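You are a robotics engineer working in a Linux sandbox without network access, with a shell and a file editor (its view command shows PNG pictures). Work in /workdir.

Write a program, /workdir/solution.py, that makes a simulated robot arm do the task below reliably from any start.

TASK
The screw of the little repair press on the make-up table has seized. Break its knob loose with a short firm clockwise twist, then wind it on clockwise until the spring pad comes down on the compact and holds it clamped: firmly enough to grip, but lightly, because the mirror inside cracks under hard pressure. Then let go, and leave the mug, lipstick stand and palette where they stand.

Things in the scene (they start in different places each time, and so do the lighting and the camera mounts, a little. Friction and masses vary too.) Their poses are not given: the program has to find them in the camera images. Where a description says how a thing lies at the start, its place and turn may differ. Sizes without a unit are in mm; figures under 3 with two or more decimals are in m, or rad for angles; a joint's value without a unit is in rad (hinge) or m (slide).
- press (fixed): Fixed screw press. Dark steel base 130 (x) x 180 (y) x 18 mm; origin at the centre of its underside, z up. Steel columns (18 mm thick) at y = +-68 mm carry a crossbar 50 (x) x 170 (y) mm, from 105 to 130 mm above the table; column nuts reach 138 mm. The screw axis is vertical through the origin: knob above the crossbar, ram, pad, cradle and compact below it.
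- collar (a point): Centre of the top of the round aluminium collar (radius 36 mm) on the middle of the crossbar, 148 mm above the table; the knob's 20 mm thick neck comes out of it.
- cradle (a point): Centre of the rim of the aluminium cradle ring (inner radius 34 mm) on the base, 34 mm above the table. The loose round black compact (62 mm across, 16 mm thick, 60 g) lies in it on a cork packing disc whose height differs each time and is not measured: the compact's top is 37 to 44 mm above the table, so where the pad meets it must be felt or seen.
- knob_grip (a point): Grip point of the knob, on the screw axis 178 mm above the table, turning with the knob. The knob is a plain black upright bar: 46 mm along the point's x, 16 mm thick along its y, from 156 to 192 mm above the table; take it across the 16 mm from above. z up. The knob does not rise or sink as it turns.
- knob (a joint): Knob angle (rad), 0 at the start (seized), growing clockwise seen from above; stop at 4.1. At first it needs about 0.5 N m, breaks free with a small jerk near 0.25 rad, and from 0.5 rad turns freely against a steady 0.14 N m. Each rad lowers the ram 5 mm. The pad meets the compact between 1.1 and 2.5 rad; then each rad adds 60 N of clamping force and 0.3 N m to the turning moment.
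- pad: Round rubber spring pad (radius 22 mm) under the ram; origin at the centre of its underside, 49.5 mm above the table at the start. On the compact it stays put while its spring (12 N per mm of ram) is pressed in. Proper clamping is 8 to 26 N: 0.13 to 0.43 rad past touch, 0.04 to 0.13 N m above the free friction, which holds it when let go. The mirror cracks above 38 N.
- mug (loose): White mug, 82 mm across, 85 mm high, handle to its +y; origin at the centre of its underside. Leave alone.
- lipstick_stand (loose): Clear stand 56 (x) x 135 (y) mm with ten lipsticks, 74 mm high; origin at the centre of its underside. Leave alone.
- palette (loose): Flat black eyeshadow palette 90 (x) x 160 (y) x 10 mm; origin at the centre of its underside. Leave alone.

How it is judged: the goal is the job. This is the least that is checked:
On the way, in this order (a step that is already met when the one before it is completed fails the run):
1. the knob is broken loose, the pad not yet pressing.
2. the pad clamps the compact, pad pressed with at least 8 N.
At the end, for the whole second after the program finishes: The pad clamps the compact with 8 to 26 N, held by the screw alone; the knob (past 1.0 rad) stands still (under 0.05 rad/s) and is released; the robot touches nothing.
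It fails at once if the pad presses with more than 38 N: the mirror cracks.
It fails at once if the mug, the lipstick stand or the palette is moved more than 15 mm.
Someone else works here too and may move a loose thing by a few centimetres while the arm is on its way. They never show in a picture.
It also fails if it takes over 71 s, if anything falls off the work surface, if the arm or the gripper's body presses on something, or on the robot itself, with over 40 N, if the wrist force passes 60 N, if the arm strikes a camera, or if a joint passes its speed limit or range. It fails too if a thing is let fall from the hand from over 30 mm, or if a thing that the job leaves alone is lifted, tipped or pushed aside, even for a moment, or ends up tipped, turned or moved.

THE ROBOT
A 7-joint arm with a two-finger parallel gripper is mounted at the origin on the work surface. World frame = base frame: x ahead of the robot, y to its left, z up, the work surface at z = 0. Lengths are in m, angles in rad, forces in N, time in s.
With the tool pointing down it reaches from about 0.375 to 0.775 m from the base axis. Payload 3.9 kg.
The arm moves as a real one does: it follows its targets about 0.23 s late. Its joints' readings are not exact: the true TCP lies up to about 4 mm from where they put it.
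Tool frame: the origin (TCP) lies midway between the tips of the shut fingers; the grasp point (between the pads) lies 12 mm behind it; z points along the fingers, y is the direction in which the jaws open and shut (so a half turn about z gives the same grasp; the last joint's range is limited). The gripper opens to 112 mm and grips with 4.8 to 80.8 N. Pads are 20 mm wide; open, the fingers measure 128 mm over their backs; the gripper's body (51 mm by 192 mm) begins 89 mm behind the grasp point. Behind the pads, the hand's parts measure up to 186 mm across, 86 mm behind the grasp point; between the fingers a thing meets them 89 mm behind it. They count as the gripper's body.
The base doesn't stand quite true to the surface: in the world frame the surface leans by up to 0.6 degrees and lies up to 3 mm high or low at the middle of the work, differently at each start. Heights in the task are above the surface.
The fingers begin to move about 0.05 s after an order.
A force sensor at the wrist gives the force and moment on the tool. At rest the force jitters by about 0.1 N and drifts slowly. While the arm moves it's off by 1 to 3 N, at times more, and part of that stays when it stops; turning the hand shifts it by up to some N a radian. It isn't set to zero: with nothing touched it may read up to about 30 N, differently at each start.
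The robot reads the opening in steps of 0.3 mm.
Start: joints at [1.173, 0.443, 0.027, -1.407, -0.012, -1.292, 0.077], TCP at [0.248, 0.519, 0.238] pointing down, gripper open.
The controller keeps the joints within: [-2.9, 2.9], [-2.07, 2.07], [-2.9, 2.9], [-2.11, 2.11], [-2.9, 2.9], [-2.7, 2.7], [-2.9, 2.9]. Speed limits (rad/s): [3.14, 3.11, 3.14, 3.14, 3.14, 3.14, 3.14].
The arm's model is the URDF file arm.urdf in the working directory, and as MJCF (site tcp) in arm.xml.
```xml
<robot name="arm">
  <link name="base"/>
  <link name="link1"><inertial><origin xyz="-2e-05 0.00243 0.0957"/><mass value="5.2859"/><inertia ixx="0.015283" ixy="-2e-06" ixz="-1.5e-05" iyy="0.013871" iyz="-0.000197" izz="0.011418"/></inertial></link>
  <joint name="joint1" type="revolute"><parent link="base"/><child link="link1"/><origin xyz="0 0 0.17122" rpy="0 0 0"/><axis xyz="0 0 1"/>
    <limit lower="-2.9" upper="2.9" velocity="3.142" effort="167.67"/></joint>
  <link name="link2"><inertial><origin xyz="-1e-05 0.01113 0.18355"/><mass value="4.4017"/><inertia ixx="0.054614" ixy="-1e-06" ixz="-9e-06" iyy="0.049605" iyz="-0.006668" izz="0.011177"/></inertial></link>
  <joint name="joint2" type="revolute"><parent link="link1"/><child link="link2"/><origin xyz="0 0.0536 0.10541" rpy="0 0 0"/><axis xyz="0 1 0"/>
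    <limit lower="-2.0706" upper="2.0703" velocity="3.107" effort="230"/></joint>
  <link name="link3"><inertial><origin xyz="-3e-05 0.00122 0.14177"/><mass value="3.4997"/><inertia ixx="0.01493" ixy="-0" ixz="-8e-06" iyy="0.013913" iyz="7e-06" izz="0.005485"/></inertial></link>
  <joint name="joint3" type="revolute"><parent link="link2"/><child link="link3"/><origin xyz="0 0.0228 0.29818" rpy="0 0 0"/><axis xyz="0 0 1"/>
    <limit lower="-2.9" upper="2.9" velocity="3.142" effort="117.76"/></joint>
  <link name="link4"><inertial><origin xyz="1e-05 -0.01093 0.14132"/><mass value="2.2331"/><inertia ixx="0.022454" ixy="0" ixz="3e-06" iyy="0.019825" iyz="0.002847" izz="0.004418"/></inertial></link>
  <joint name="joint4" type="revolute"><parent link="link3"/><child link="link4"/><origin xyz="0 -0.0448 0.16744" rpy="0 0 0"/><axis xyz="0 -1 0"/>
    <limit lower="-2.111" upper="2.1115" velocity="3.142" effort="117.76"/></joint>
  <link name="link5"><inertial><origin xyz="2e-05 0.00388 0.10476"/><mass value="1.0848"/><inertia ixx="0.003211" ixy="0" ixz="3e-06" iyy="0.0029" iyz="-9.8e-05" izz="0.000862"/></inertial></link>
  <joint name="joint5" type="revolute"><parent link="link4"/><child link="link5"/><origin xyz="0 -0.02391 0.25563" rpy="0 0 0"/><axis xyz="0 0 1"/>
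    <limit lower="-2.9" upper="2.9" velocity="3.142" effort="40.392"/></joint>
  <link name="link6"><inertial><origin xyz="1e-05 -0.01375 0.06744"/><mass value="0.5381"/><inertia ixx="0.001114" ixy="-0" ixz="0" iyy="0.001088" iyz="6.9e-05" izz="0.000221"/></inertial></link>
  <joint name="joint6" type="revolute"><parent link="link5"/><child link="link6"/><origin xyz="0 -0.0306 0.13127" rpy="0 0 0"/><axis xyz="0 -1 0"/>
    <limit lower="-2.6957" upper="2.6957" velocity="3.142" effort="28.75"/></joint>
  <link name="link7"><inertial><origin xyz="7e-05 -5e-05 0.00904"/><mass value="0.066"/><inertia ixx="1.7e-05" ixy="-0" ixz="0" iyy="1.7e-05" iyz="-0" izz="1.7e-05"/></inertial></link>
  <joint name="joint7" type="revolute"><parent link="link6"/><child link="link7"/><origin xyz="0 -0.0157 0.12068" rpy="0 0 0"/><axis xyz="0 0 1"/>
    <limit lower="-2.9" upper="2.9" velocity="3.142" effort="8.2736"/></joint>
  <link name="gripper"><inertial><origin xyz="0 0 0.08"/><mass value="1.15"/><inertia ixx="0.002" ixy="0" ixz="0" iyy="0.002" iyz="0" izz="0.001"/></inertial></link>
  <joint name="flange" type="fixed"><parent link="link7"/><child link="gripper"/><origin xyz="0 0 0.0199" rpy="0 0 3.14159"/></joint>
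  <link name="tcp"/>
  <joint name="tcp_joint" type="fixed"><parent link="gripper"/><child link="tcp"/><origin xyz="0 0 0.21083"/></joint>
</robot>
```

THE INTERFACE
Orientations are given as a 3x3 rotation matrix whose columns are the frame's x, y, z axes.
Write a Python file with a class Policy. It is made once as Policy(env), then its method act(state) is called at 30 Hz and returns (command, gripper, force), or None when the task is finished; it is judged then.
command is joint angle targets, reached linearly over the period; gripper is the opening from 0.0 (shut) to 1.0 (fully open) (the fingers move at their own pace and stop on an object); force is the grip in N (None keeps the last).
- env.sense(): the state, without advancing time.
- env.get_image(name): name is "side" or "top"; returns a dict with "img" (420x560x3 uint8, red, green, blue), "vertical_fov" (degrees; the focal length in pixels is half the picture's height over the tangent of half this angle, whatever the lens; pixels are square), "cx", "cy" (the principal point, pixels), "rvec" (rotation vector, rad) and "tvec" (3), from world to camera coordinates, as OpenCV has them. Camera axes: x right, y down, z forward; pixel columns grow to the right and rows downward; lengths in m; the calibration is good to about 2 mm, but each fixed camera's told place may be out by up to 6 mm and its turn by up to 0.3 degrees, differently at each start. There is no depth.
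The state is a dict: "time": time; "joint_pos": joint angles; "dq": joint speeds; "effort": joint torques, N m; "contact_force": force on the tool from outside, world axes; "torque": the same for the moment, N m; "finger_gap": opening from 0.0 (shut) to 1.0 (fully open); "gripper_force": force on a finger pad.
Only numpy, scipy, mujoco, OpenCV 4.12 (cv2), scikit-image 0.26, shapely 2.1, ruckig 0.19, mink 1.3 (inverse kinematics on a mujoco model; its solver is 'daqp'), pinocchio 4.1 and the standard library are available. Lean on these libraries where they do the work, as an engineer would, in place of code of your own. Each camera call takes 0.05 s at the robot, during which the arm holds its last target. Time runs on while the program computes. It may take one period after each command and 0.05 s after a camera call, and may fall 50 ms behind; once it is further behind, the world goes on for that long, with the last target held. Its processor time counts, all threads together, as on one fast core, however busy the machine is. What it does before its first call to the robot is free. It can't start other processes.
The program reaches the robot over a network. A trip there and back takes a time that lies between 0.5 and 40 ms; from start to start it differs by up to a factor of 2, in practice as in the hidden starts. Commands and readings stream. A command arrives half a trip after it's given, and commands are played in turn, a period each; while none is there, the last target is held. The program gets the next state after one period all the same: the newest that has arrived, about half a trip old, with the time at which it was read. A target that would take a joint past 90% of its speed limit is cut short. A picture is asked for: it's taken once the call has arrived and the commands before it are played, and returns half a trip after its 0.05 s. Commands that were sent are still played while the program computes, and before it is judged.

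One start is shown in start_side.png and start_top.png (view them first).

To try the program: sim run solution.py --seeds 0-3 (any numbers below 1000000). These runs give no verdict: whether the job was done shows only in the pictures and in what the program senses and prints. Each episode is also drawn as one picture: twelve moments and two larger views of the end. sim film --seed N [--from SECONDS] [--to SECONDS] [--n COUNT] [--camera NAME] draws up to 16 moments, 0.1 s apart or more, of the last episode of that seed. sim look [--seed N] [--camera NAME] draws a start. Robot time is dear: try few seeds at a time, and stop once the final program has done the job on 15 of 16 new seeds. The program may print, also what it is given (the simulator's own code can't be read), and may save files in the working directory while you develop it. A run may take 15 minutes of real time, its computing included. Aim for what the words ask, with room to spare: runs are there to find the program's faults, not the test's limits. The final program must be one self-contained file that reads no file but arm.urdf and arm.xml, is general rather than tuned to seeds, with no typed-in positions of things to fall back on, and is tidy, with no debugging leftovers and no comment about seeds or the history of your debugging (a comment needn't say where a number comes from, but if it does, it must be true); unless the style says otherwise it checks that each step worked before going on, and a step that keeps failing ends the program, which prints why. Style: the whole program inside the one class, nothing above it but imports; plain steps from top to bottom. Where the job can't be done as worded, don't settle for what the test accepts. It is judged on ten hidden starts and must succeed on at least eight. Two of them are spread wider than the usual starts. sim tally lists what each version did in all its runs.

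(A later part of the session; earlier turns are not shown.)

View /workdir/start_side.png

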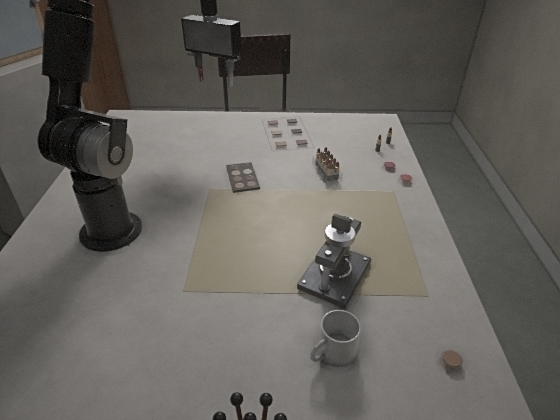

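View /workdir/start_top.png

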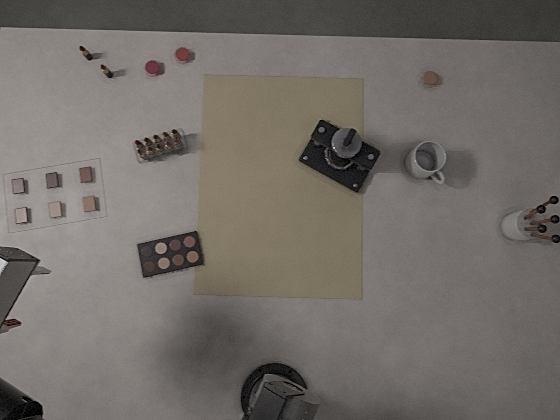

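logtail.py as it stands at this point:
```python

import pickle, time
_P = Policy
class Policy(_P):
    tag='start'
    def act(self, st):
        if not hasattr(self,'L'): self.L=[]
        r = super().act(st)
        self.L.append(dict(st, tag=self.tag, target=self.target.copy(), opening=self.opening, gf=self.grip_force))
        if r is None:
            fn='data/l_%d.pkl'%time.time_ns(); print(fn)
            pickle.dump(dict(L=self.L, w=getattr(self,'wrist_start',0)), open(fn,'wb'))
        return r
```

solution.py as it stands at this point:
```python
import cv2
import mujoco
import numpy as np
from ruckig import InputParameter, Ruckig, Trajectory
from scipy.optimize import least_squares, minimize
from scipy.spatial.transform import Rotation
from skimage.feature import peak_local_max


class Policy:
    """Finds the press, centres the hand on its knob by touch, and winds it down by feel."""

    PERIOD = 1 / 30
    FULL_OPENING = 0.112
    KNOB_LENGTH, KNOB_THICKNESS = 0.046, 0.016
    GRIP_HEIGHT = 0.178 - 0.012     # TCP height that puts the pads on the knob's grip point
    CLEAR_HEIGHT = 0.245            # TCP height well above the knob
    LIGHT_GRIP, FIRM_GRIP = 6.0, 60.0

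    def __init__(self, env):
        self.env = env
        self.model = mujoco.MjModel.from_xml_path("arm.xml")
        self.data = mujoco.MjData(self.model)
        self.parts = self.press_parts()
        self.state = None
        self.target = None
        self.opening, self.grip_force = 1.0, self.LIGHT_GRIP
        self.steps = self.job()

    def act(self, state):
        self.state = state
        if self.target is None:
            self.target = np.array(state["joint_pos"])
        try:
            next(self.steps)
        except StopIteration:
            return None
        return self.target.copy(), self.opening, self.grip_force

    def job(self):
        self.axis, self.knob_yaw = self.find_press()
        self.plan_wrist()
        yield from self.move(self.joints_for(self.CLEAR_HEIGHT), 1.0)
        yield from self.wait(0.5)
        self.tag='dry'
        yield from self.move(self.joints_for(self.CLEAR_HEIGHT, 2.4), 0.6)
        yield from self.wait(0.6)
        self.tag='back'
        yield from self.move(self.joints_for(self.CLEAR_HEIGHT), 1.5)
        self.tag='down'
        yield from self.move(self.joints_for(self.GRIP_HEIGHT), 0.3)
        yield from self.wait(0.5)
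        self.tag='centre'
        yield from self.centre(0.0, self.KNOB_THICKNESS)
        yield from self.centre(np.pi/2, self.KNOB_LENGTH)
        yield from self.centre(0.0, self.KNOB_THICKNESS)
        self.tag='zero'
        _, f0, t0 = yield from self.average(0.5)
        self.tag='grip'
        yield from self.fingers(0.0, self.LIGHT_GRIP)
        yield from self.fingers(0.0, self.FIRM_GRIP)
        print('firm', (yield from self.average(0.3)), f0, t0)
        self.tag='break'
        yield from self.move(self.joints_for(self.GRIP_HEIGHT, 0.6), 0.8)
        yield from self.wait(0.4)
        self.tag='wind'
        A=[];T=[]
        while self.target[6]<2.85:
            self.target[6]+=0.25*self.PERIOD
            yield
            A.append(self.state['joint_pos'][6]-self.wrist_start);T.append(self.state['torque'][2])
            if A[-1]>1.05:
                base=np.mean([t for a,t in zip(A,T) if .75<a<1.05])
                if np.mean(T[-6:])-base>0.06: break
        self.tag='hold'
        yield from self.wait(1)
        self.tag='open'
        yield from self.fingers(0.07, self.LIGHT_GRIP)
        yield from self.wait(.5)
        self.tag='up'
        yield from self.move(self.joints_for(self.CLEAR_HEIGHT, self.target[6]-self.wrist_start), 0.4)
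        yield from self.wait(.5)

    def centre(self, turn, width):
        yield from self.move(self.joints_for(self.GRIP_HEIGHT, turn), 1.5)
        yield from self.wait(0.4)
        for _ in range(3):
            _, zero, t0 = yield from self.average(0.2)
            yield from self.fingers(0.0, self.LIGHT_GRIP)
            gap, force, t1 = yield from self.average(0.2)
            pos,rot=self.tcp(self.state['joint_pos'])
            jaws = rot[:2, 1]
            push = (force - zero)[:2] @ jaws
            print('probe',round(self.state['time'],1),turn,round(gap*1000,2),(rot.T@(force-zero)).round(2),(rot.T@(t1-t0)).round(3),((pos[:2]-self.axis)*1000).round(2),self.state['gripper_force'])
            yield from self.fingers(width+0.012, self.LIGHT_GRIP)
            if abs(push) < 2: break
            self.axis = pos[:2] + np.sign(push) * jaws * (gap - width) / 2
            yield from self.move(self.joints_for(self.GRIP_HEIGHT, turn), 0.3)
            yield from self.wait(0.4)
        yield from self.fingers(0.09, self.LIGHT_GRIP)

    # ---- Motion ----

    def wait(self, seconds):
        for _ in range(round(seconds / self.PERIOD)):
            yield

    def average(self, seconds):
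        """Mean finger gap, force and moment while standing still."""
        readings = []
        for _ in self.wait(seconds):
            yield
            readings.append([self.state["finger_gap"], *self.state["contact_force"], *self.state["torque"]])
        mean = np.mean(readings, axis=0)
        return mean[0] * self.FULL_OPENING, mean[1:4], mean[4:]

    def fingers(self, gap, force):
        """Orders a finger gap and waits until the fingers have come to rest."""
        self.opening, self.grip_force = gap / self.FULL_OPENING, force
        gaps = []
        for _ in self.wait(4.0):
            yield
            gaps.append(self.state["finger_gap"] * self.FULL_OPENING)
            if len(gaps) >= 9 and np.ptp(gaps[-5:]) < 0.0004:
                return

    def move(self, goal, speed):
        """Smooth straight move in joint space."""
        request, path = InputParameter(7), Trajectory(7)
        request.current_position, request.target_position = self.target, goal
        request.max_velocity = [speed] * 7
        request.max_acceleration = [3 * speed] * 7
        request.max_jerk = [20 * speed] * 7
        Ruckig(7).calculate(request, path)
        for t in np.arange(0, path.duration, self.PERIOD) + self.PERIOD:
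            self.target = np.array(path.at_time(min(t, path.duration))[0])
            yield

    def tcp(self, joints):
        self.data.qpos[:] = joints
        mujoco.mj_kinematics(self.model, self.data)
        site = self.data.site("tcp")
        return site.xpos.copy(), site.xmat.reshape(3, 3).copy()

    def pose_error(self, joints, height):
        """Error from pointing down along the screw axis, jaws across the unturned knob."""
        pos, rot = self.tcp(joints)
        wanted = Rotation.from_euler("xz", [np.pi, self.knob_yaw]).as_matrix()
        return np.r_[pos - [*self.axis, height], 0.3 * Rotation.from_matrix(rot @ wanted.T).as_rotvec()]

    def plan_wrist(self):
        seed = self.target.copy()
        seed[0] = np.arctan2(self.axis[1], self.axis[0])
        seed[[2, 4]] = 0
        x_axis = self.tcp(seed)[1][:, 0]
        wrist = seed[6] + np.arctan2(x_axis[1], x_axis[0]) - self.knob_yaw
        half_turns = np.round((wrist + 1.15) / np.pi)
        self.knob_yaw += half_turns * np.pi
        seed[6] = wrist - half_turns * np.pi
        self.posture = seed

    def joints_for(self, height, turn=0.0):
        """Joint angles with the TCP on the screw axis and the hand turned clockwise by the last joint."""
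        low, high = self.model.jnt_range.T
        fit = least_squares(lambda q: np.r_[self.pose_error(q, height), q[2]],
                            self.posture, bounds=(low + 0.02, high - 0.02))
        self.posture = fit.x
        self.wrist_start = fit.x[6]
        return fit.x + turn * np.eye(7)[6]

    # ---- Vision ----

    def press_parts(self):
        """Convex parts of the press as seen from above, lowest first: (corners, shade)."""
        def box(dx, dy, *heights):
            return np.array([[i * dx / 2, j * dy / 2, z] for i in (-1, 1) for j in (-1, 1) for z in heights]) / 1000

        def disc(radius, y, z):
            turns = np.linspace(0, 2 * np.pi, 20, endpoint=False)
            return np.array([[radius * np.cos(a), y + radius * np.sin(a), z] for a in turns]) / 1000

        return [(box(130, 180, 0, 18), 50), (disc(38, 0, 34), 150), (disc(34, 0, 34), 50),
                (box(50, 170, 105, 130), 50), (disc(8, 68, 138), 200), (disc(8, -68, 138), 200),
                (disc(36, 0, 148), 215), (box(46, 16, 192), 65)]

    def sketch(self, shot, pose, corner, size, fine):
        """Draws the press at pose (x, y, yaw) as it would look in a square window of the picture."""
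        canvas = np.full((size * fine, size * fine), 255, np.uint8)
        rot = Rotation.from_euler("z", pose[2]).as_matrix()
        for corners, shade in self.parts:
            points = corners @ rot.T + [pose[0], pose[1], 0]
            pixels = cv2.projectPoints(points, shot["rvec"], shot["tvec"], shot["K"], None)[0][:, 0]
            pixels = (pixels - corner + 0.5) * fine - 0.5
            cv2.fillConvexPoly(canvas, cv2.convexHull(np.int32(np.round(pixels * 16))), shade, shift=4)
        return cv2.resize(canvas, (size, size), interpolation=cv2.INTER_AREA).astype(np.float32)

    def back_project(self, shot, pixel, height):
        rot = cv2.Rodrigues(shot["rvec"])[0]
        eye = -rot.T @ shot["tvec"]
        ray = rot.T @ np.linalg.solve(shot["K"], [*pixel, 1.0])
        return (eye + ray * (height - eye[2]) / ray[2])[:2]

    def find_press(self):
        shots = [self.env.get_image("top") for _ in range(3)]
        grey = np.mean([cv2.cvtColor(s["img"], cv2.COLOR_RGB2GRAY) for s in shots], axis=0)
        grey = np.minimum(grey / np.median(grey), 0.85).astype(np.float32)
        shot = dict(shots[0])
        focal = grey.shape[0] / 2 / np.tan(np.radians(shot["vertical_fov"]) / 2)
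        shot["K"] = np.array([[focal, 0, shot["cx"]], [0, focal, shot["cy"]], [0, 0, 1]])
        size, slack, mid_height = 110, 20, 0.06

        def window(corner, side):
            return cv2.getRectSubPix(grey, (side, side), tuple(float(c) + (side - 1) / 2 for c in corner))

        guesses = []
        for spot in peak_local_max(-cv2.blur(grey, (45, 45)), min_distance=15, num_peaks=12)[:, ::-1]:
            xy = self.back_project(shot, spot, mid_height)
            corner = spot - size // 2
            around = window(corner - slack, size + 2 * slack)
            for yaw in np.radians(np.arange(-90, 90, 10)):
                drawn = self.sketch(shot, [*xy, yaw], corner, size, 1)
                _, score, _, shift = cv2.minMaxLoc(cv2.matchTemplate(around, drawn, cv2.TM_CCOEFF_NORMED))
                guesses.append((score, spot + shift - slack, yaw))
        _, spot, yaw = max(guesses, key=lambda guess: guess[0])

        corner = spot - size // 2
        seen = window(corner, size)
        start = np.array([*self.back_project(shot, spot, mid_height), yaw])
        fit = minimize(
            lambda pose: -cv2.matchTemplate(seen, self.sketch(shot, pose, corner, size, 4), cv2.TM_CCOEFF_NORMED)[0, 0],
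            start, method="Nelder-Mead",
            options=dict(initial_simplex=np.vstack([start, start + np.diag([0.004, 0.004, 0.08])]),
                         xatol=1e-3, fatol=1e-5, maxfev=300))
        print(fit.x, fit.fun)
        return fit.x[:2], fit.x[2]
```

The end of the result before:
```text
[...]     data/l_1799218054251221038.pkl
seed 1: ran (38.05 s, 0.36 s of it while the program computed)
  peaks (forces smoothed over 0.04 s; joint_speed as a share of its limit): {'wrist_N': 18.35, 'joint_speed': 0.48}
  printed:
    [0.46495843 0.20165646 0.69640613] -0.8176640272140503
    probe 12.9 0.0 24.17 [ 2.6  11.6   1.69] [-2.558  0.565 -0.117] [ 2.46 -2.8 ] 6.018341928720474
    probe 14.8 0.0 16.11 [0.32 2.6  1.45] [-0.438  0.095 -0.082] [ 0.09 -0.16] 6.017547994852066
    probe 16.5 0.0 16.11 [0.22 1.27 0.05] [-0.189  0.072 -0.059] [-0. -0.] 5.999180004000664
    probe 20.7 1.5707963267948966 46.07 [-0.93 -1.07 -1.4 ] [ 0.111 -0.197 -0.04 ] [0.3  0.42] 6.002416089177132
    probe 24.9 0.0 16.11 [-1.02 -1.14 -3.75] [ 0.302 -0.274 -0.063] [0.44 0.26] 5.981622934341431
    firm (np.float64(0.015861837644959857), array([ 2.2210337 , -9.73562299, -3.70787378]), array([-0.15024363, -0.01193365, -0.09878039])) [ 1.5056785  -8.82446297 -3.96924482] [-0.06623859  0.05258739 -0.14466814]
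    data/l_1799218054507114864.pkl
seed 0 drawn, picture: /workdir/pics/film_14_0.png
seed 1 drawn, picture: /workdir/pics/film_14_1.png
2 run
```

```bash
cd /workdir; cat > plot.py <<'E'
import sys,pickle,numpy as np
import matplotlib; matplotlib.use('Agg'); import matplotlib.pyplot as P
fs=sys.argv[1:]
f,ax=P.subplots(5,len(fs),figsize=(10*len(fs),14),squeeze=False)
for k,fn in enumerate(fs):
    d=pickle.load(open(fn,'rb'));L=d['L'];g=lambda n:np.array([l[n] for l in L])
    t=g('time');q=g('joint_pos');tag=g('tag')
    ax[0,k].plot(t,g('contact_force')-g('contact_force')[0]);ax[1,k].plot(t,g('torque')[:,2]);ax[1,k].plot(t,g('effort')[:,6],lw=.5)
    ax[2,k].plot(t,q[:,6],t,g('target')[:,6],t,g('finger_gap'))
    for n in('dry','back','break','wind','hold'):
        m=tag==n; ax[3,k].plot(q[m,6]-d['w'],g('torque')[m,2],label=n)
        if n in('dry','wind','break'):ax[4,k].plot(q[m,6]-d['w'],g('contact_force')[m]-g('contact_force')[0])
    ax[3,k].legend()
for a in ax.flat:a.grid()
P.tight_layout();P.savefig('/tmp/p.png',dpi=90)
E
python3 plot.py data/l_*.pkl
```

View /tmp/p.png

View /workdir/pics/film_14_0.png

```text
Traceback (most recent call last):
  File "/workdir/plot.py", line 2, in <module>
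    import matplotlib; matplotlib.use('Agg'); import matplotlib.pyplot as P
    ^^^^^^^^^^^^^^^^^
ModuleNotFoundError: No module named 'matplotlib'
```

```text
The path /tmp/p.png does not exist. Please provide a valid path.
```

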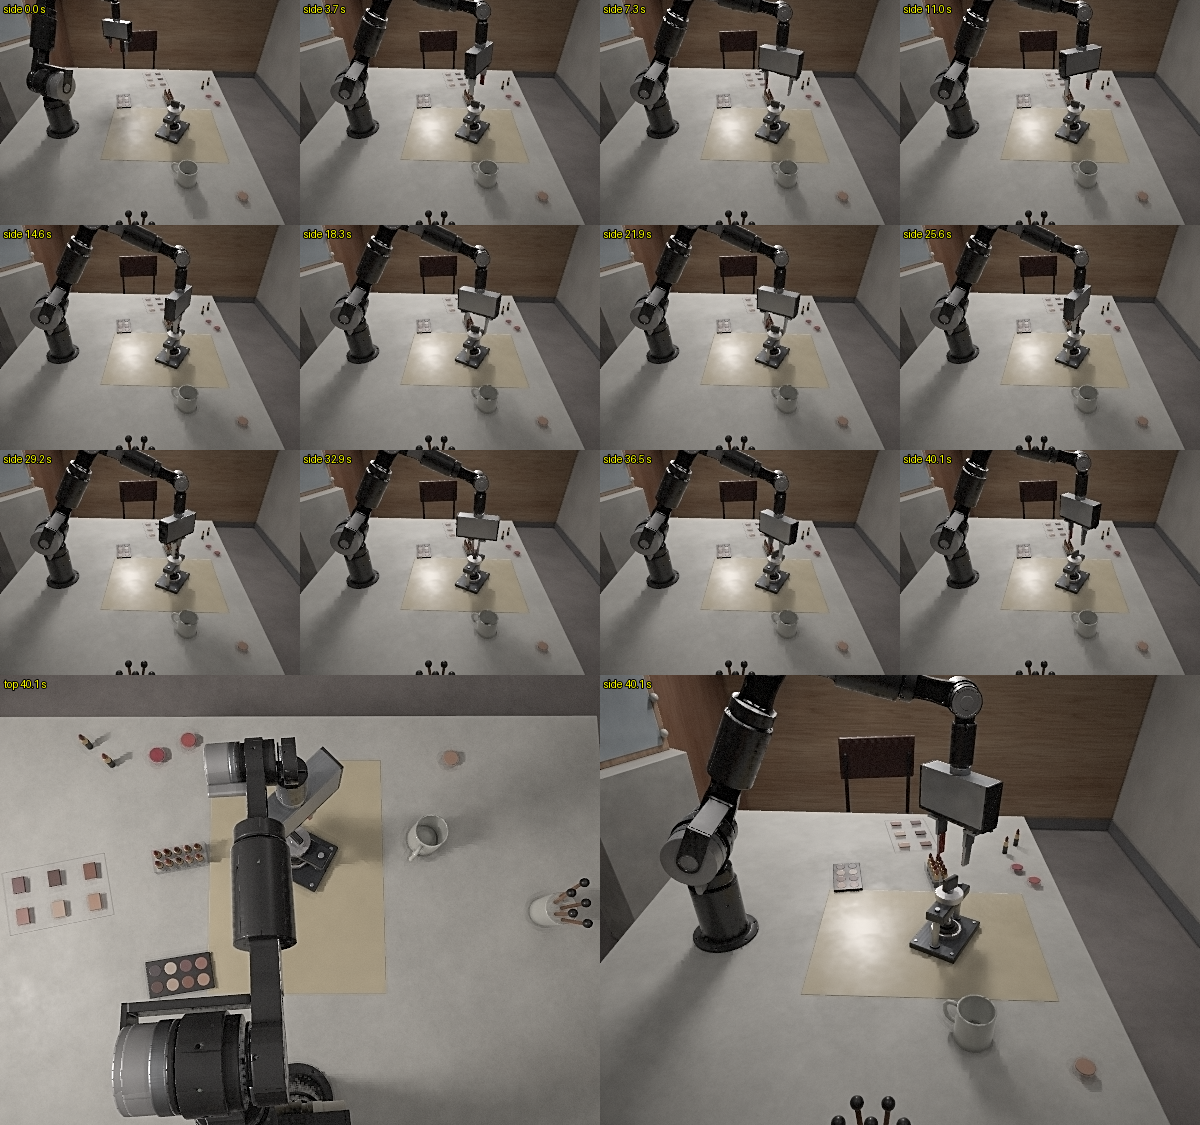

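```bash
cd /workdir; cat > plot.py <<'E'
import sys,pickle,numpy as np,cv2
C=[(200,0,0),(0,140,0),(0,0,220),(0,150,200),(160,0,160),(90,90,90),(200,160,0)]
def panel(S,title,W=950,H=290):
    im=np.full((H,W,3),255,np.uint8);S=[s for s in S if len(s[0])]
    if not S: return im
    X=np.concatenate([s[0] for s in S]);Y=np.concatenate([s[1] for s in S])
    fx=lambda x:50+(x-X.min())/(np.ptp(X)+1e-9)*(W-60);fy=lambda y:H-20-(y-Y.min())/(np.ptp(Y)+1e-9)*(H-35)
    def ticks(V):
        r=np.ptp(V)/8+1e-9;p=10**np.floor(np.log10(r));st=min([p,2*p,5*p,10*p],key=lambda s:abs(s-r));return np.arange(np.ceil(V.min()/st)*st,V.max(),st)
    for x in ticks(X):cv2.line(im,(int(fx(x)),0),(int(fx(x)),H-20),(225,)*3);cv2.putText(im,'%.3g'%x,(int(fx(x))-8,H-5),0,.4,(0,0,0))
    for y in ticks(Y):cv2.line(im,(50,int(fy(y))),(W,int(fy(y))),(225,)*3);cv2.putText(im,'%.3g'%round(y,5),(2,int(fy(y))+4),0,.4,(0,0,0))
    for i,(x,y) in enumerate(S):cv2.polylines(im,[np.int32(np.c_[fx(x),fy(y)])],False,C[i%7],1,cv2.LINE_AA)
    cv2.putText(im,title,(60,12),0,.45,(0,0,0));return im
if __name__=='__main__':
  cols=[]
  for fn in sys.argv[1:]:
    d=pickle.load(open(fn,'rb'));L=d['L'];g=lambda n:np.array([l[n] for l in L])
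    t=g('time');q=g('joint_pos');tag=g('tag');F=g('contact_force')-g('contact_force')[0];T=g('torque');a=q[:,6]-d['w']
    ms=[tag==n for n in('dry','back','break','wind','hold')]
    cols.append(np.vstack([panel([(t,F[:,i]) for i in range(3)],'F'),panel([(t,T[:,2]),(t,g('effort')[:,6])],'Tz, effort'),
      panel([(t,q[:,6]),(t,g('target')[:,6]),(t,g('finger_gap'))],'q7 gap'),panel([(a[m],T[m,2]) for m in ms],'Tz vs angle'),
      panel([(a[m],F[m,i]) for m in(ms[0],ms[2]|ms[3]) for i in range(3)],'F vs angle dry, wind')]))
  cv2.imwrite('/tmp/p.png',np.hstack(cols))
E
python3 plot.py data/l_*.pkl
```

View /tmp/p.png

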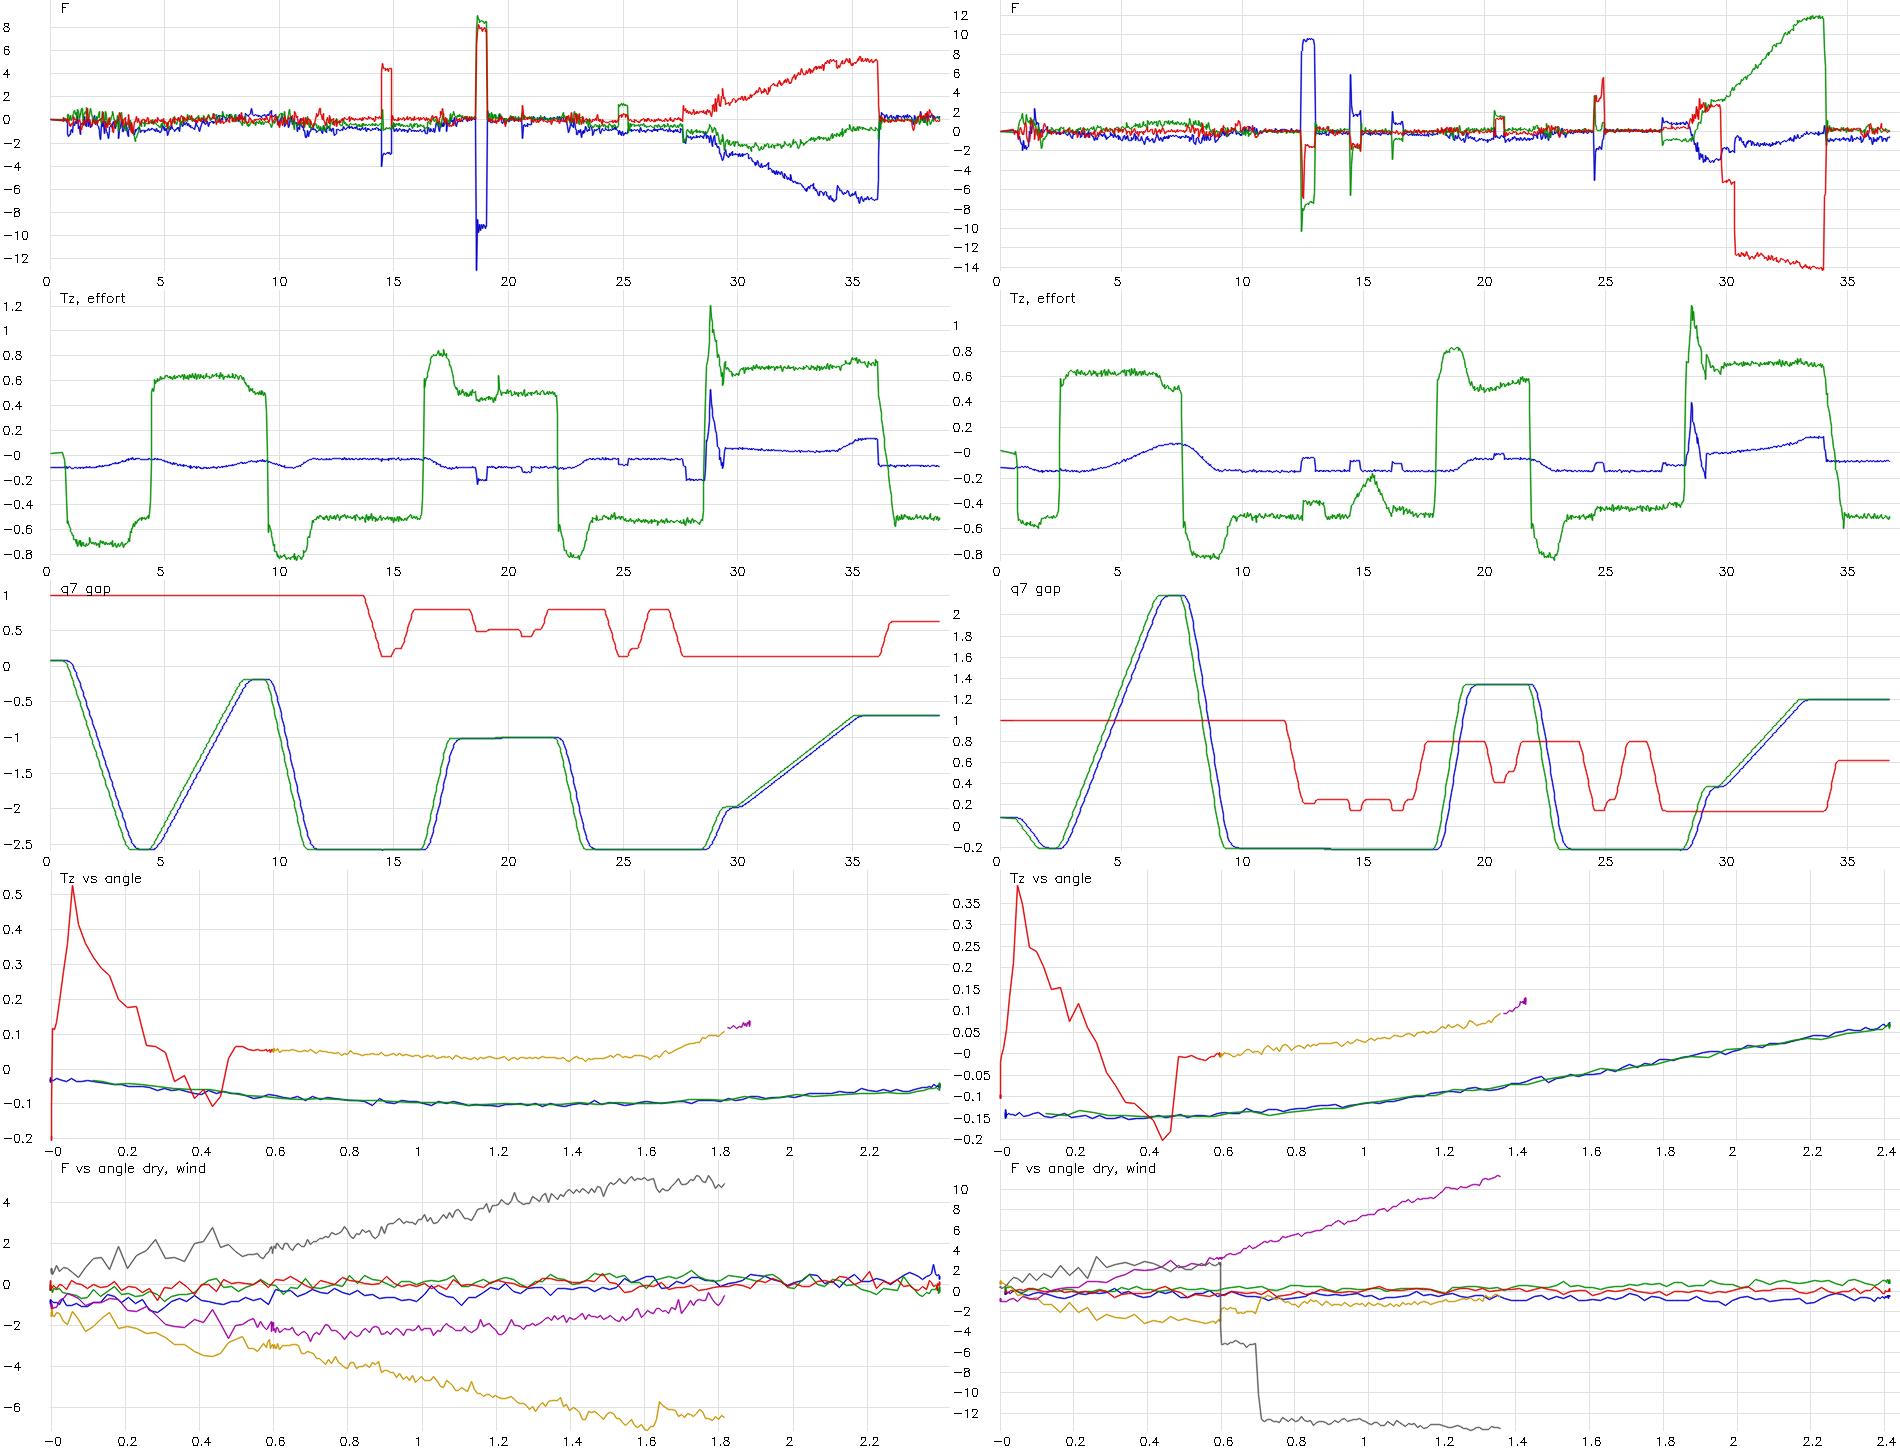

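```bash
cd /workdir; python3 - <<'E'
s=open('solution.py').read()
vis=s[s.index("    # ---- Vision"):]
head='''import cv2
import mujoco
import numpy as np
from numpy.polynomial import polynomial
from ruckig import InputParameter, Ruckig, Trajectory
from scipy.optimize import least_squares, minimize
from scipy.spatial.transform import Rotation
from skimage.feature import peak_local_max


class Policy:
    """Finds the press, centres the hand on its knob by touch, and winds it down by feel.

    The steps are generators: each yield sends the current targets for one period.
    Turns are clockwise seen from above, counted from the seized knob.
    """

    PERIOD = 1 / 30
    FULL_OPENING = 0.112
    WIDE_GAP = 0.09                 # lets the hand turn around the knob without touching it
    KNOB_LENGTH, KNOB_THICKNESS = 0.046, 0.016
    GRIP_HEIGHT = 0.178 - 0.012     # TCP height that puts the pads on the knob's grip point
    CLEAR_HEIGHT = 0.245            # TCP height well above the knob
    LIGHT_GRIP, WINDING_GRIP, FIRM_GRIPS = 6.0, 45.0, (60.0, 80.0)
    LOOSE_TURN = 0.65               # the knob is free here, and the pad not yet down
    LAST_TURN = 2.9                 # beyond the latest touch plus the clamping turn
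    CLAMP_TURN = 0.28               # past touch: 17 N, the middle of 8 to 26 N
    MOMENT_PER_RAD, FORCE_PER_RAD = 0.3, 60.0
    WINDING_SPEED = 0.2             # rad/s
    GIVE = 1e-4                     # m/s that the winding hand yields for each N on it

    def __init__(self, env):
        self.env = env
        self.model = mujoco.MjModel.from_xml_path("arm.xml")
        self.data = mujoco.MjData(self.model)
        self.parts = self.press_parts()
        self.state = None           # newest readings
        self.target = None          # commanded joint angles
        self.opening, self.grip_force = 1.0, self.LIGHT_GRIP
        self.axis = None            # (x, y) of the screw
        self.knob_yaw = None        # direction of the seized knob
        self.posture = None         # joint angles on the screw axis, hand unturned
        self.at_knob = False
        self.steps = self.job()

    def act(self, state):
        self.state = state
        if self.target is None:
            self.target = np.array(state["joint_pos"])
        try:
            next(self.steps)
        except StopIteration:
            return None
        return self.target.copy(), self.opening, self.grip_force

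    def job(self):
        try:
            yield from self.reach_knob()
            yield from self.centre_on_knob(0.0, self.KNOB_THICKNESS)
            yield from self.centre_on_knob(np.pi / 2, self.KNOB_LENGTH)
            yield from self.break_loose()
            offset = self.winding_offset()
            sensor_zero = yield from self.learn_sensor_zero(offset)
            yield from self.centre_on_knob(self.LOOSE_TURN + offset, self.KNOB_THICKNESS)
            yield from self.clamp(offset, sensor_zero)
        except RuntimeError as problem:
            print("Giving up:", problem)
        if self.at_knob:
            yield from self.let_go()

    # ---- Steps ----

    def reach_knob(self):
        """Finds the press and lowers the open hand around the knob."""
        home = self.target.copy()
        for _ in range(3):
            self.axis, self.knob_yaw, likeness = self.find_press()
            if likeness < 0.65:
                problem = f"nothing in the top picture looks like the press (likeness {likeness:.2f})"
                yield from self.wait(0.5)
                continue
            self.choose_posture()
            above, around = self.joints_for(self.CLEAR_HEIGHT), self.joints_for(self.GRIP_HEIGHT)
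            if np.linalg.norm(self.pose_error(around, self.GRIP_HEIGHT)) > 0.002:
                raise RuntimeError("the knob is out of reach")
            yield from self.move(above, 1.0)
            self.at_knob = yield from self.move(around, 0.15, max_force=12.0)
            if self.at_knob:
                return
            problem = "the hand met something on its way down to the knob"
            yield from self.move(above, 0.4)
            yield from self.move(home, 1.0)
        raise RuntimeError(problem)

    def centre_on_knob(self, turn, width):
        """Pinches the knob lightly; when only one finger meets it, the gap tells how far off the hand is."""
        yield from self.move(self.joints_for(self.GRIP_HEIGHT, turn), 1.5)
        for _ in range(4):
            _, untouched = yield from self.average(0.2)
            yield from self.fingers(0.0, self.LIGHT_GRIP)
            gap, wrench = yield from self.average(0.2)
            pos, rot = self.tcp(self.state["joint_pos"])
            jaws = rot[:2, 1]
            push = (wrench - untouched)[:2] @ jaws
            if gap < width - 0.003:
                raise RuntimeError(f"the fingers missed the knob (gap {gap * 1000:.0f} mm)")
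            if abs(push) < 3.0 and gap < width + 0.003:
                yield from self.fingers(self.WIDE_GAP, self.LIGHT_GRIP)
                return
            self.axis = self.axis + jaws * ((pos[:2] - self.axis) @ jaws + np.sign(push) * (gap - width) / 2)
            yield from self.fingers(gap + 0.01, self.LIGHT_GRIP)
            yield from self.move(self.joints_for(self.GRIP_HEIGHT, turn), 0.3)
        raise RuntimeError("the hand could not be centred on the knob")

    def break_loose(self):
        """A short firm twist. A knob that stays behind prises the fingers apart."""
        for force in self.FIRM_GRIPS:
            yield from self.move(self.joints_for(self.GRIP_HEIGHT), 1.5)
            yield from self.take_knob(force)
            turned = yield from self.move(self.joints_for(self.GRIP_HEIGHT, self.LOOSE_TURN), 0.8, max_force=35.0)
            followed = self.holding_knob() and abs(self.state["joint_pos"][6] - self.target[6]) < 0.05
            yield from self.fingers(self.WIDE_GAP, self.LIGHT_GRIP)
            if turned and followed:
                return
        raise RuntimeError("the knob did not break loose")

    def winding_offset(self):
        """Hand turn minus knob turn: half a turn back if the last joint would run out of range."""
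        room = self.model.jnt_range[6, 1] - self.posture[6]
        return 0.0 if room > self.LAST_TURN + 0.05 else -np.pi

    def learn_sensor_zero(self, offset):
        """The wrist sensor's zero shifts as the hand turns: fits it over the winding range, hand open."""
        yield from self.move(self.joints_for(self.GRIP_HEIGHT, self.LAST_TURN + offset), 1.5)
        angles, readings = [], []
        for _ in self.move(self.joints_for(self.GRIP_HEIGHT, self.LOOSE_TURN + offset), 0.9):
            yield
            angles.append(self.state["joint_pos"][6])
            readings.append(self.wrench())
        return polynomial.polyfit(angles, readings, 4)

    def clamp(self, offset, sensor_zero):
        """Winds until the moment rises above the free friction, then on to the middle of the clamping range."""
        yield from self.take_knob(self.WINDING_GRIP)
        wrist_zero = self.posture[6] + offset
        follow = self.joints_per_metre()
        turns, moments = [], []

        def wind_one_period(goal):
            self.target[6] = min(self.target[6] + self.WINDING_SPEED * self.PERIOD, wrist_zero + goal)
            yield
            wrist = self.state["joint_pos"][6]
            load = self.wrench() - polynomial.polyval(wrist, sensor_zero)
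            if np.linalg.norm(load[:3]) > 40.0 or load[5] > 0.4:
                raise RuntimeError("the knob resists too much")
            if not self.holding_knob():
                raise RuntimeError("the knob slipped in the fingers")
            self.target[:6] += follow @ load[:3] * self.GIVE * self.PERIOD
            turns.append(wrist - wrist_zero)
            moments.append(load[5])

        def wind_to_next_rise():
            """Returns the free friction and the turn at which the pad touched."""
            while not turns or turns[-1] < self.LAST_TURN - 0.02:
                yield from wind_one_period(self.LAST_TURN)
                if turns[-1] < 1.1:
                    continue
                behind = turns[-1] - np.array(turns)
                free = (behind > 0.25) & (behind < 0.55) & (np.array(turns) > self.LOOSE_TURN + 0.08)
                friction = np.median(np.array(moments)[free])
                rise = np.mean(moments[-6:]) - friction
                if rise > 0.04:
                    return friction, np.mean(turns[-6:]) - rise / self.MOMENT_PER_RAD
            raise RuntimeError("the pad never met the compact")

        for _ in range(3):
            friction, touch = yield from wind_to_next_rise()
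            goal = min(touch + self.CLAMP_TURN, self.LAST_TURN)
            for _ in self.wait(2.0):
                yield from wind_one_period(goal)
                if turns[-1] > goal - 0.008:
                    break
            rise = np.mean(moments[-6:]) - friction
            if rise > 0.055:
                yield from self.wait(0.3)
                print(f"Pad touched at {touch:.2f} rad; clamping with about "
                      f"{rise / self.MOMENT_PER_RAD * self.FORCE_PER_RAD:.0f} N")
                return
        raise RuntimeError("the turning moment did not keep rising, so the pad is not clamping")

    def let_go(self):
        for force in (self.LIGHT_GRIP, *self.FIRM_GRIPS):
            yield from self.fingers(self.WIDE_GAP, force)
            if self.gap() > self.WIDE_GAP - 0.01:
                turn = self.target[6] - self.posture[6]
                yield from self.move(self.joints_for(self.CLEAR_HEIGHT, turn), 0.4)
                return
        print("Giving up: the fingers did not open")

    # ---- Hand and sensors ----

    def wait(self, seconds):
        for _ in range(round(seconds / self.PERIOD)):
            yield

    def gap(self):
        return self.state["finger_gap"] * self.FULL_OPENING

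    def wrench(self):
        return np.r_[self.state["contact_force"], self.state["torque"]]

    def average(self, seconds):
        """Mean finger gap and wrench while standing still."""
        gaps, wrenches = [], []
        for _ in self.wait(seconds):
            yield
            gaps.append(self.gap())
            wrenches.append(self.wrench())
        return np.mean(gaps), np.mean(wrenches, axis=0)

    def fingers(self, gap, force):
        """Orders a finger gap and waits until the fingers have come to rest."""
        self.opening, self.grip_force = gap / self.FULL_OPENING, force
        gaps = []
        for _ in self.wait(3.0):
            yield
            gaps.append(self.gap())
            if len(gaps) >= 9 and np.ptp(gaps[-5:]) < 0.0004:
                return

    def holding_knob(self):
        return abs(self.gap() - self.KNOB_THICKNESS) < 0.002

    def take_knob(self, force):
        yield from self.fingers(0.0, self.LIGHT_GRIP)
        yield from self.fingers(0.0, force)
        if not self.holding_knob():
            raise RuntimeError(f"the knob is not flat between the pads (gap {self.gap() * 1000:.0f} mm)")

    # ---- Arm ----

    def move(self, goal, speed, max_force=np.inf):
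        """Smooth move in joint space, waiting for the arm to arrive. False if stopped by force."""
        request, path = InputParameter(7), Trajectory(7)
        request.current_position, request.target_position = self.target, goal
        request.max_velocity = [speed] * 7
        request.max_acceleration = [3 * speed] * 7
        request.max_jerk = [20 * speed] * 7
        Ruckig(7).calculate(request, path)
        before = self.wrench()[:3]
        for t in np.arange(self.PERIOD, path.duration + 0.45, self.PERIOD):
            self.target = np.array(path.at_time(min(t, path.duration))[0])
            yield
            if np.linalg.norm(self.wrench()[:3] - before) > max_force:
                self.target = np.array(self.state["joint_pos"])
                return False
        return True

    def tcp(self, joints):
        self.data.qpos[:] = joints
        mujoco.mj_kinematics(self.model, self.data)
        site = self.data.site("tcp")
        return site.xpos.copy(), site.xmat.reshape(3, 3).copy()

    def joints_per_metre(self):
        """Motion of the first six joints that shifts the hand along x, y and z without tilting it."""
        self.tcp(self.target)
        mujoco.mj_comPos(self.model, self.data)
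        jacobian = np.zeros((6, 7))
        mujoco.mj_jacSite(self.model, self.data, jacobian[:3], jacobian[3:], self.model.site("tcp").id)
        return np.linalg.pinv(jacobian)[:6, :3]

    def pose_error(self, joints, height):
        """Error from pointing down along the screw axis, jaws across the seized knob."""
        pos, rot = self.tcp(joints)
        wanted = Rotation.from_euler("xz", [np.pi, self.knob_yaw]).as_matrix()
        return np.r_[pos - [*self.axis, height], 0.3 * Rotation.from_matrix(rot @ wanted.T).as_rotvec()]

    def choose_posture(self):
        """Faces the press and takes, of the two equal grasps, the one with more room to turn clockwise."""
        self.posture = self.target.copy()
        self.posture[0] = np.arctan2(self.axis[1], self.axis[0])
        self.posture[[2, 4]] = 0.0
        x_axis = self.tcp(self.posture)[1][:, 0]
        wrist = self.posture[6] + np.arctan2(x_axis[1], x_axis[0]) - self.knob_yaw
        half_turns = np.round((wrist + 1.15) / np.pi)
        self.knob_yaw += half_turns * np.pi
        self.posture[6] = wrist - half_turns * np.pi

    def joints_for(self, height, turn=0.0):
        """Joint angles with the TCP on the screw axis, the elbow upright and the hand turned by the last joint."""
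        low, high = self.model.jnt_range.T
        self.posture = least_squares(lambda q: np.r_[self.pose_error(q, height), q[2]],
                                     self.posture, bounds=(low + 0.02, high - 0.02)).x
        return np.r_[self.posture[:6], self.posture[6] + turn]

'''
vis=vis.replace("        print(fit.x, fit.fun)\n        return fit.x[:2], fit.x[2]","        return fit.x[:2], fit.x[2], -fit.fun")
vis=vis.replace("    def find_press(self):\n",'    def find_press(self):\n        """Matches a drawing of the press to the top picture: (x, y), yaw and likeness (1 is perfect)."""\n')
vis=vis.replace("        guesses = []\n","        # Try every direction at each of the darkest patches.\n        guesses = []\n")
vis=vis.replace("        corner = spot - size // 2\n        seen","        # Refine the best guess to a fraction of a pixel.\n        corner = spot - size // 2\n        seen")
open('solution.py','w').write(head+vis)
E
cat > logtail.py <<'E'

import pickle, time
_P = Policy
class Policy(_P):
    tag='start'
    def act(self, st):
        if not hasattr(self,'L'): self.L=[]
        r = super().act(st)
        self.L.append(dict(st, tag=self.tag, target=self.target.copy(), opening=self.opening, gf=self.grip_force))
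        if r is None:
            fn='data/l_%d.pkl'%time.time_ns(); print(fn)
            pickle.dump(dict(L=self.L, w=self.posture[6]+getattr(self,'off',0), z=getattr(self,'z',None)), open(fn,'wb'))
        return r
    def find_press(self):
        r=super().find_press(); print('vision',r); self.v=r[0]; return r
    def break_loose(self):
        print('shift mm',((self.axis-self.v)*1000).round(1),'q7',self.posture[6].round(2),'t',self.state['time'])
        self.tag='break'; yield from super().break_loose(); self.tag='x'
    def clamp(self,o,z):
        self.off,self.z=o,z
        self.tag='wind'; yield from super().clamp(o,z); self.tag='x'
        if CREEP:
            yield from self.fingers(0.05,6); yield from self.wait(4)
            self.target[6]-=0.04; yield from self.wait(.5)
            yield from self.take_knob(8)
            self.tag='hold'
            for i in range(40):
                self.target[6]+=0.1/40; yield
            yield from self.wait(.4); self.tag='x'
E
cat > plot2.py <<'E'
from plot import *
from numpy.polynomial import polynomial as PP
rows=[]
for fn in sys.argv[1:]:
    d=pickle.load(open(fn,'rb'));L=d['L'];g=lambda n:np.array([l[n] for l in L])
    q=g('joint_pos');tag=g('tag');W=np.c_[g('contact_force'),g('torque')]-PP.polyval(q[:,6],d['z']).T;a=q[:,6]-d['w']
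    m=tag=='wind';h=tag=='hold'
    rows.append(np.hstack([panel([(a[m&(a>.68)],W[m&(a>.68),5]),(a[h],W[h,5])],fn[-10:]+' Mz',H=230),panel([(a[m],W[m,i]) for i in range(3)],'F',H=230)]))
cv2.imwrite('/tmp/p.png',np.vstack(rows))
E
mkdir -p data/old; mv data/l_* data/old; (cat solution.py logtail.py; echo CREEP=False) > dev.py; sim run dev.py --seeds 0-3; python3 plot2.py data/l_*
```

View /tmp/p.png

```text
seed 0: ran (40.39 s, 0.32 s of it while the program computed)
  peaks (forces smoothed over 0.04 s; joint_speed as a share of its limit): {'wrist_N': 14.24, 'joint_speed': 0.48}
  printed:
    vision (array([0.60482451, 0.00301563]), np.float64(-0.49391213488794306), np.float64(0.9247995615005493))
    shift mm [-4.4  2.4] q7 -2.57 t 14.7083
    Pad touched at 1.59 rad; clamping with about 17 N
    data/l_1799218249690640700.pkl
seed 1: ran (40.25 s, 0.36 s of it while the program computed)
  peaks (forces smoothed over 0.04 s; joint_speed as a share of its limit): {'wrist_N': 14.15, 'joint_speed': 0.48}
  printed:
    vision (array([0.46495843, 0.20165646]), np.float64(0.6964061294840923), np.float64(0.8176640272140503))
    shift mm [ 5.4 -5.7] q7 -0.23 t 16.175
    Pad touched at 1.30 rad; clamping with about 16 N
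    data/l_1799218250014960040.pkl
seed 2: ran (39.57 s, 0.37 s of it while the program computed)
  peaks (forces smoothed over 0.04 s; joint_speed as a share of its limit): {'wrist_N': 17.02, 'joint_speed': 0.48}
  printed:
    vision (array([ 0.43792016, -0.13127524]), np.float64(-0.8709127322970183), np.float64(0.9397923946380615))
    shift mm [-5.3  0.6] q7 -2.48 t 16.7167
    Giving up: the hand could not be centred on the knob
    data/l_1799218249361316275.pkl
seed 3: ran (40.75 s, 0.33 s of it while the program computed)
  peaks (forces smoothed over 0.04 s; joint_speed as a share of its limit): {'wrist_N': 16.0, 'joint_speed': 0.48}
  printed:
    vision (array([ 0.55835939, -0.0821292 ]), np.float64(-0.28957156272049606), np.float64(0.9311527013778687))
    shift mm [-1.3  5.8] q7 0.22 t 15.1083
    Pad touched at 1.80 rad; clamping with about 17 N
    data/l_1799218252317384418.pkl
seed 0 drawn, picture: /workdir/pics/film_18_0.png
seed 1 drawn, picture: /workdir/pics/film_18_1.png
seed 2 drawn, picture: /workdir/pics/film_18_2.png
seed 3 drawn, picture: /workdir/pics/film_18_3.png
4 run
Traceback (most recent call last):
  File "/workdir/plot2.py", line 6, in <module>
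    q=g('joint_pos');tag=g('tag');W=np.c_[g('contact_force'),g('torque')]-PP.polyval(q[:,6],d['z']).T;a=q[:,6]-d['w']
                                                                          ~~~~~~~~~~^^^^^^^^^^^^^^^
TypeError: unsupported operand type(s) for +: 'NoneType' and 'float'
```

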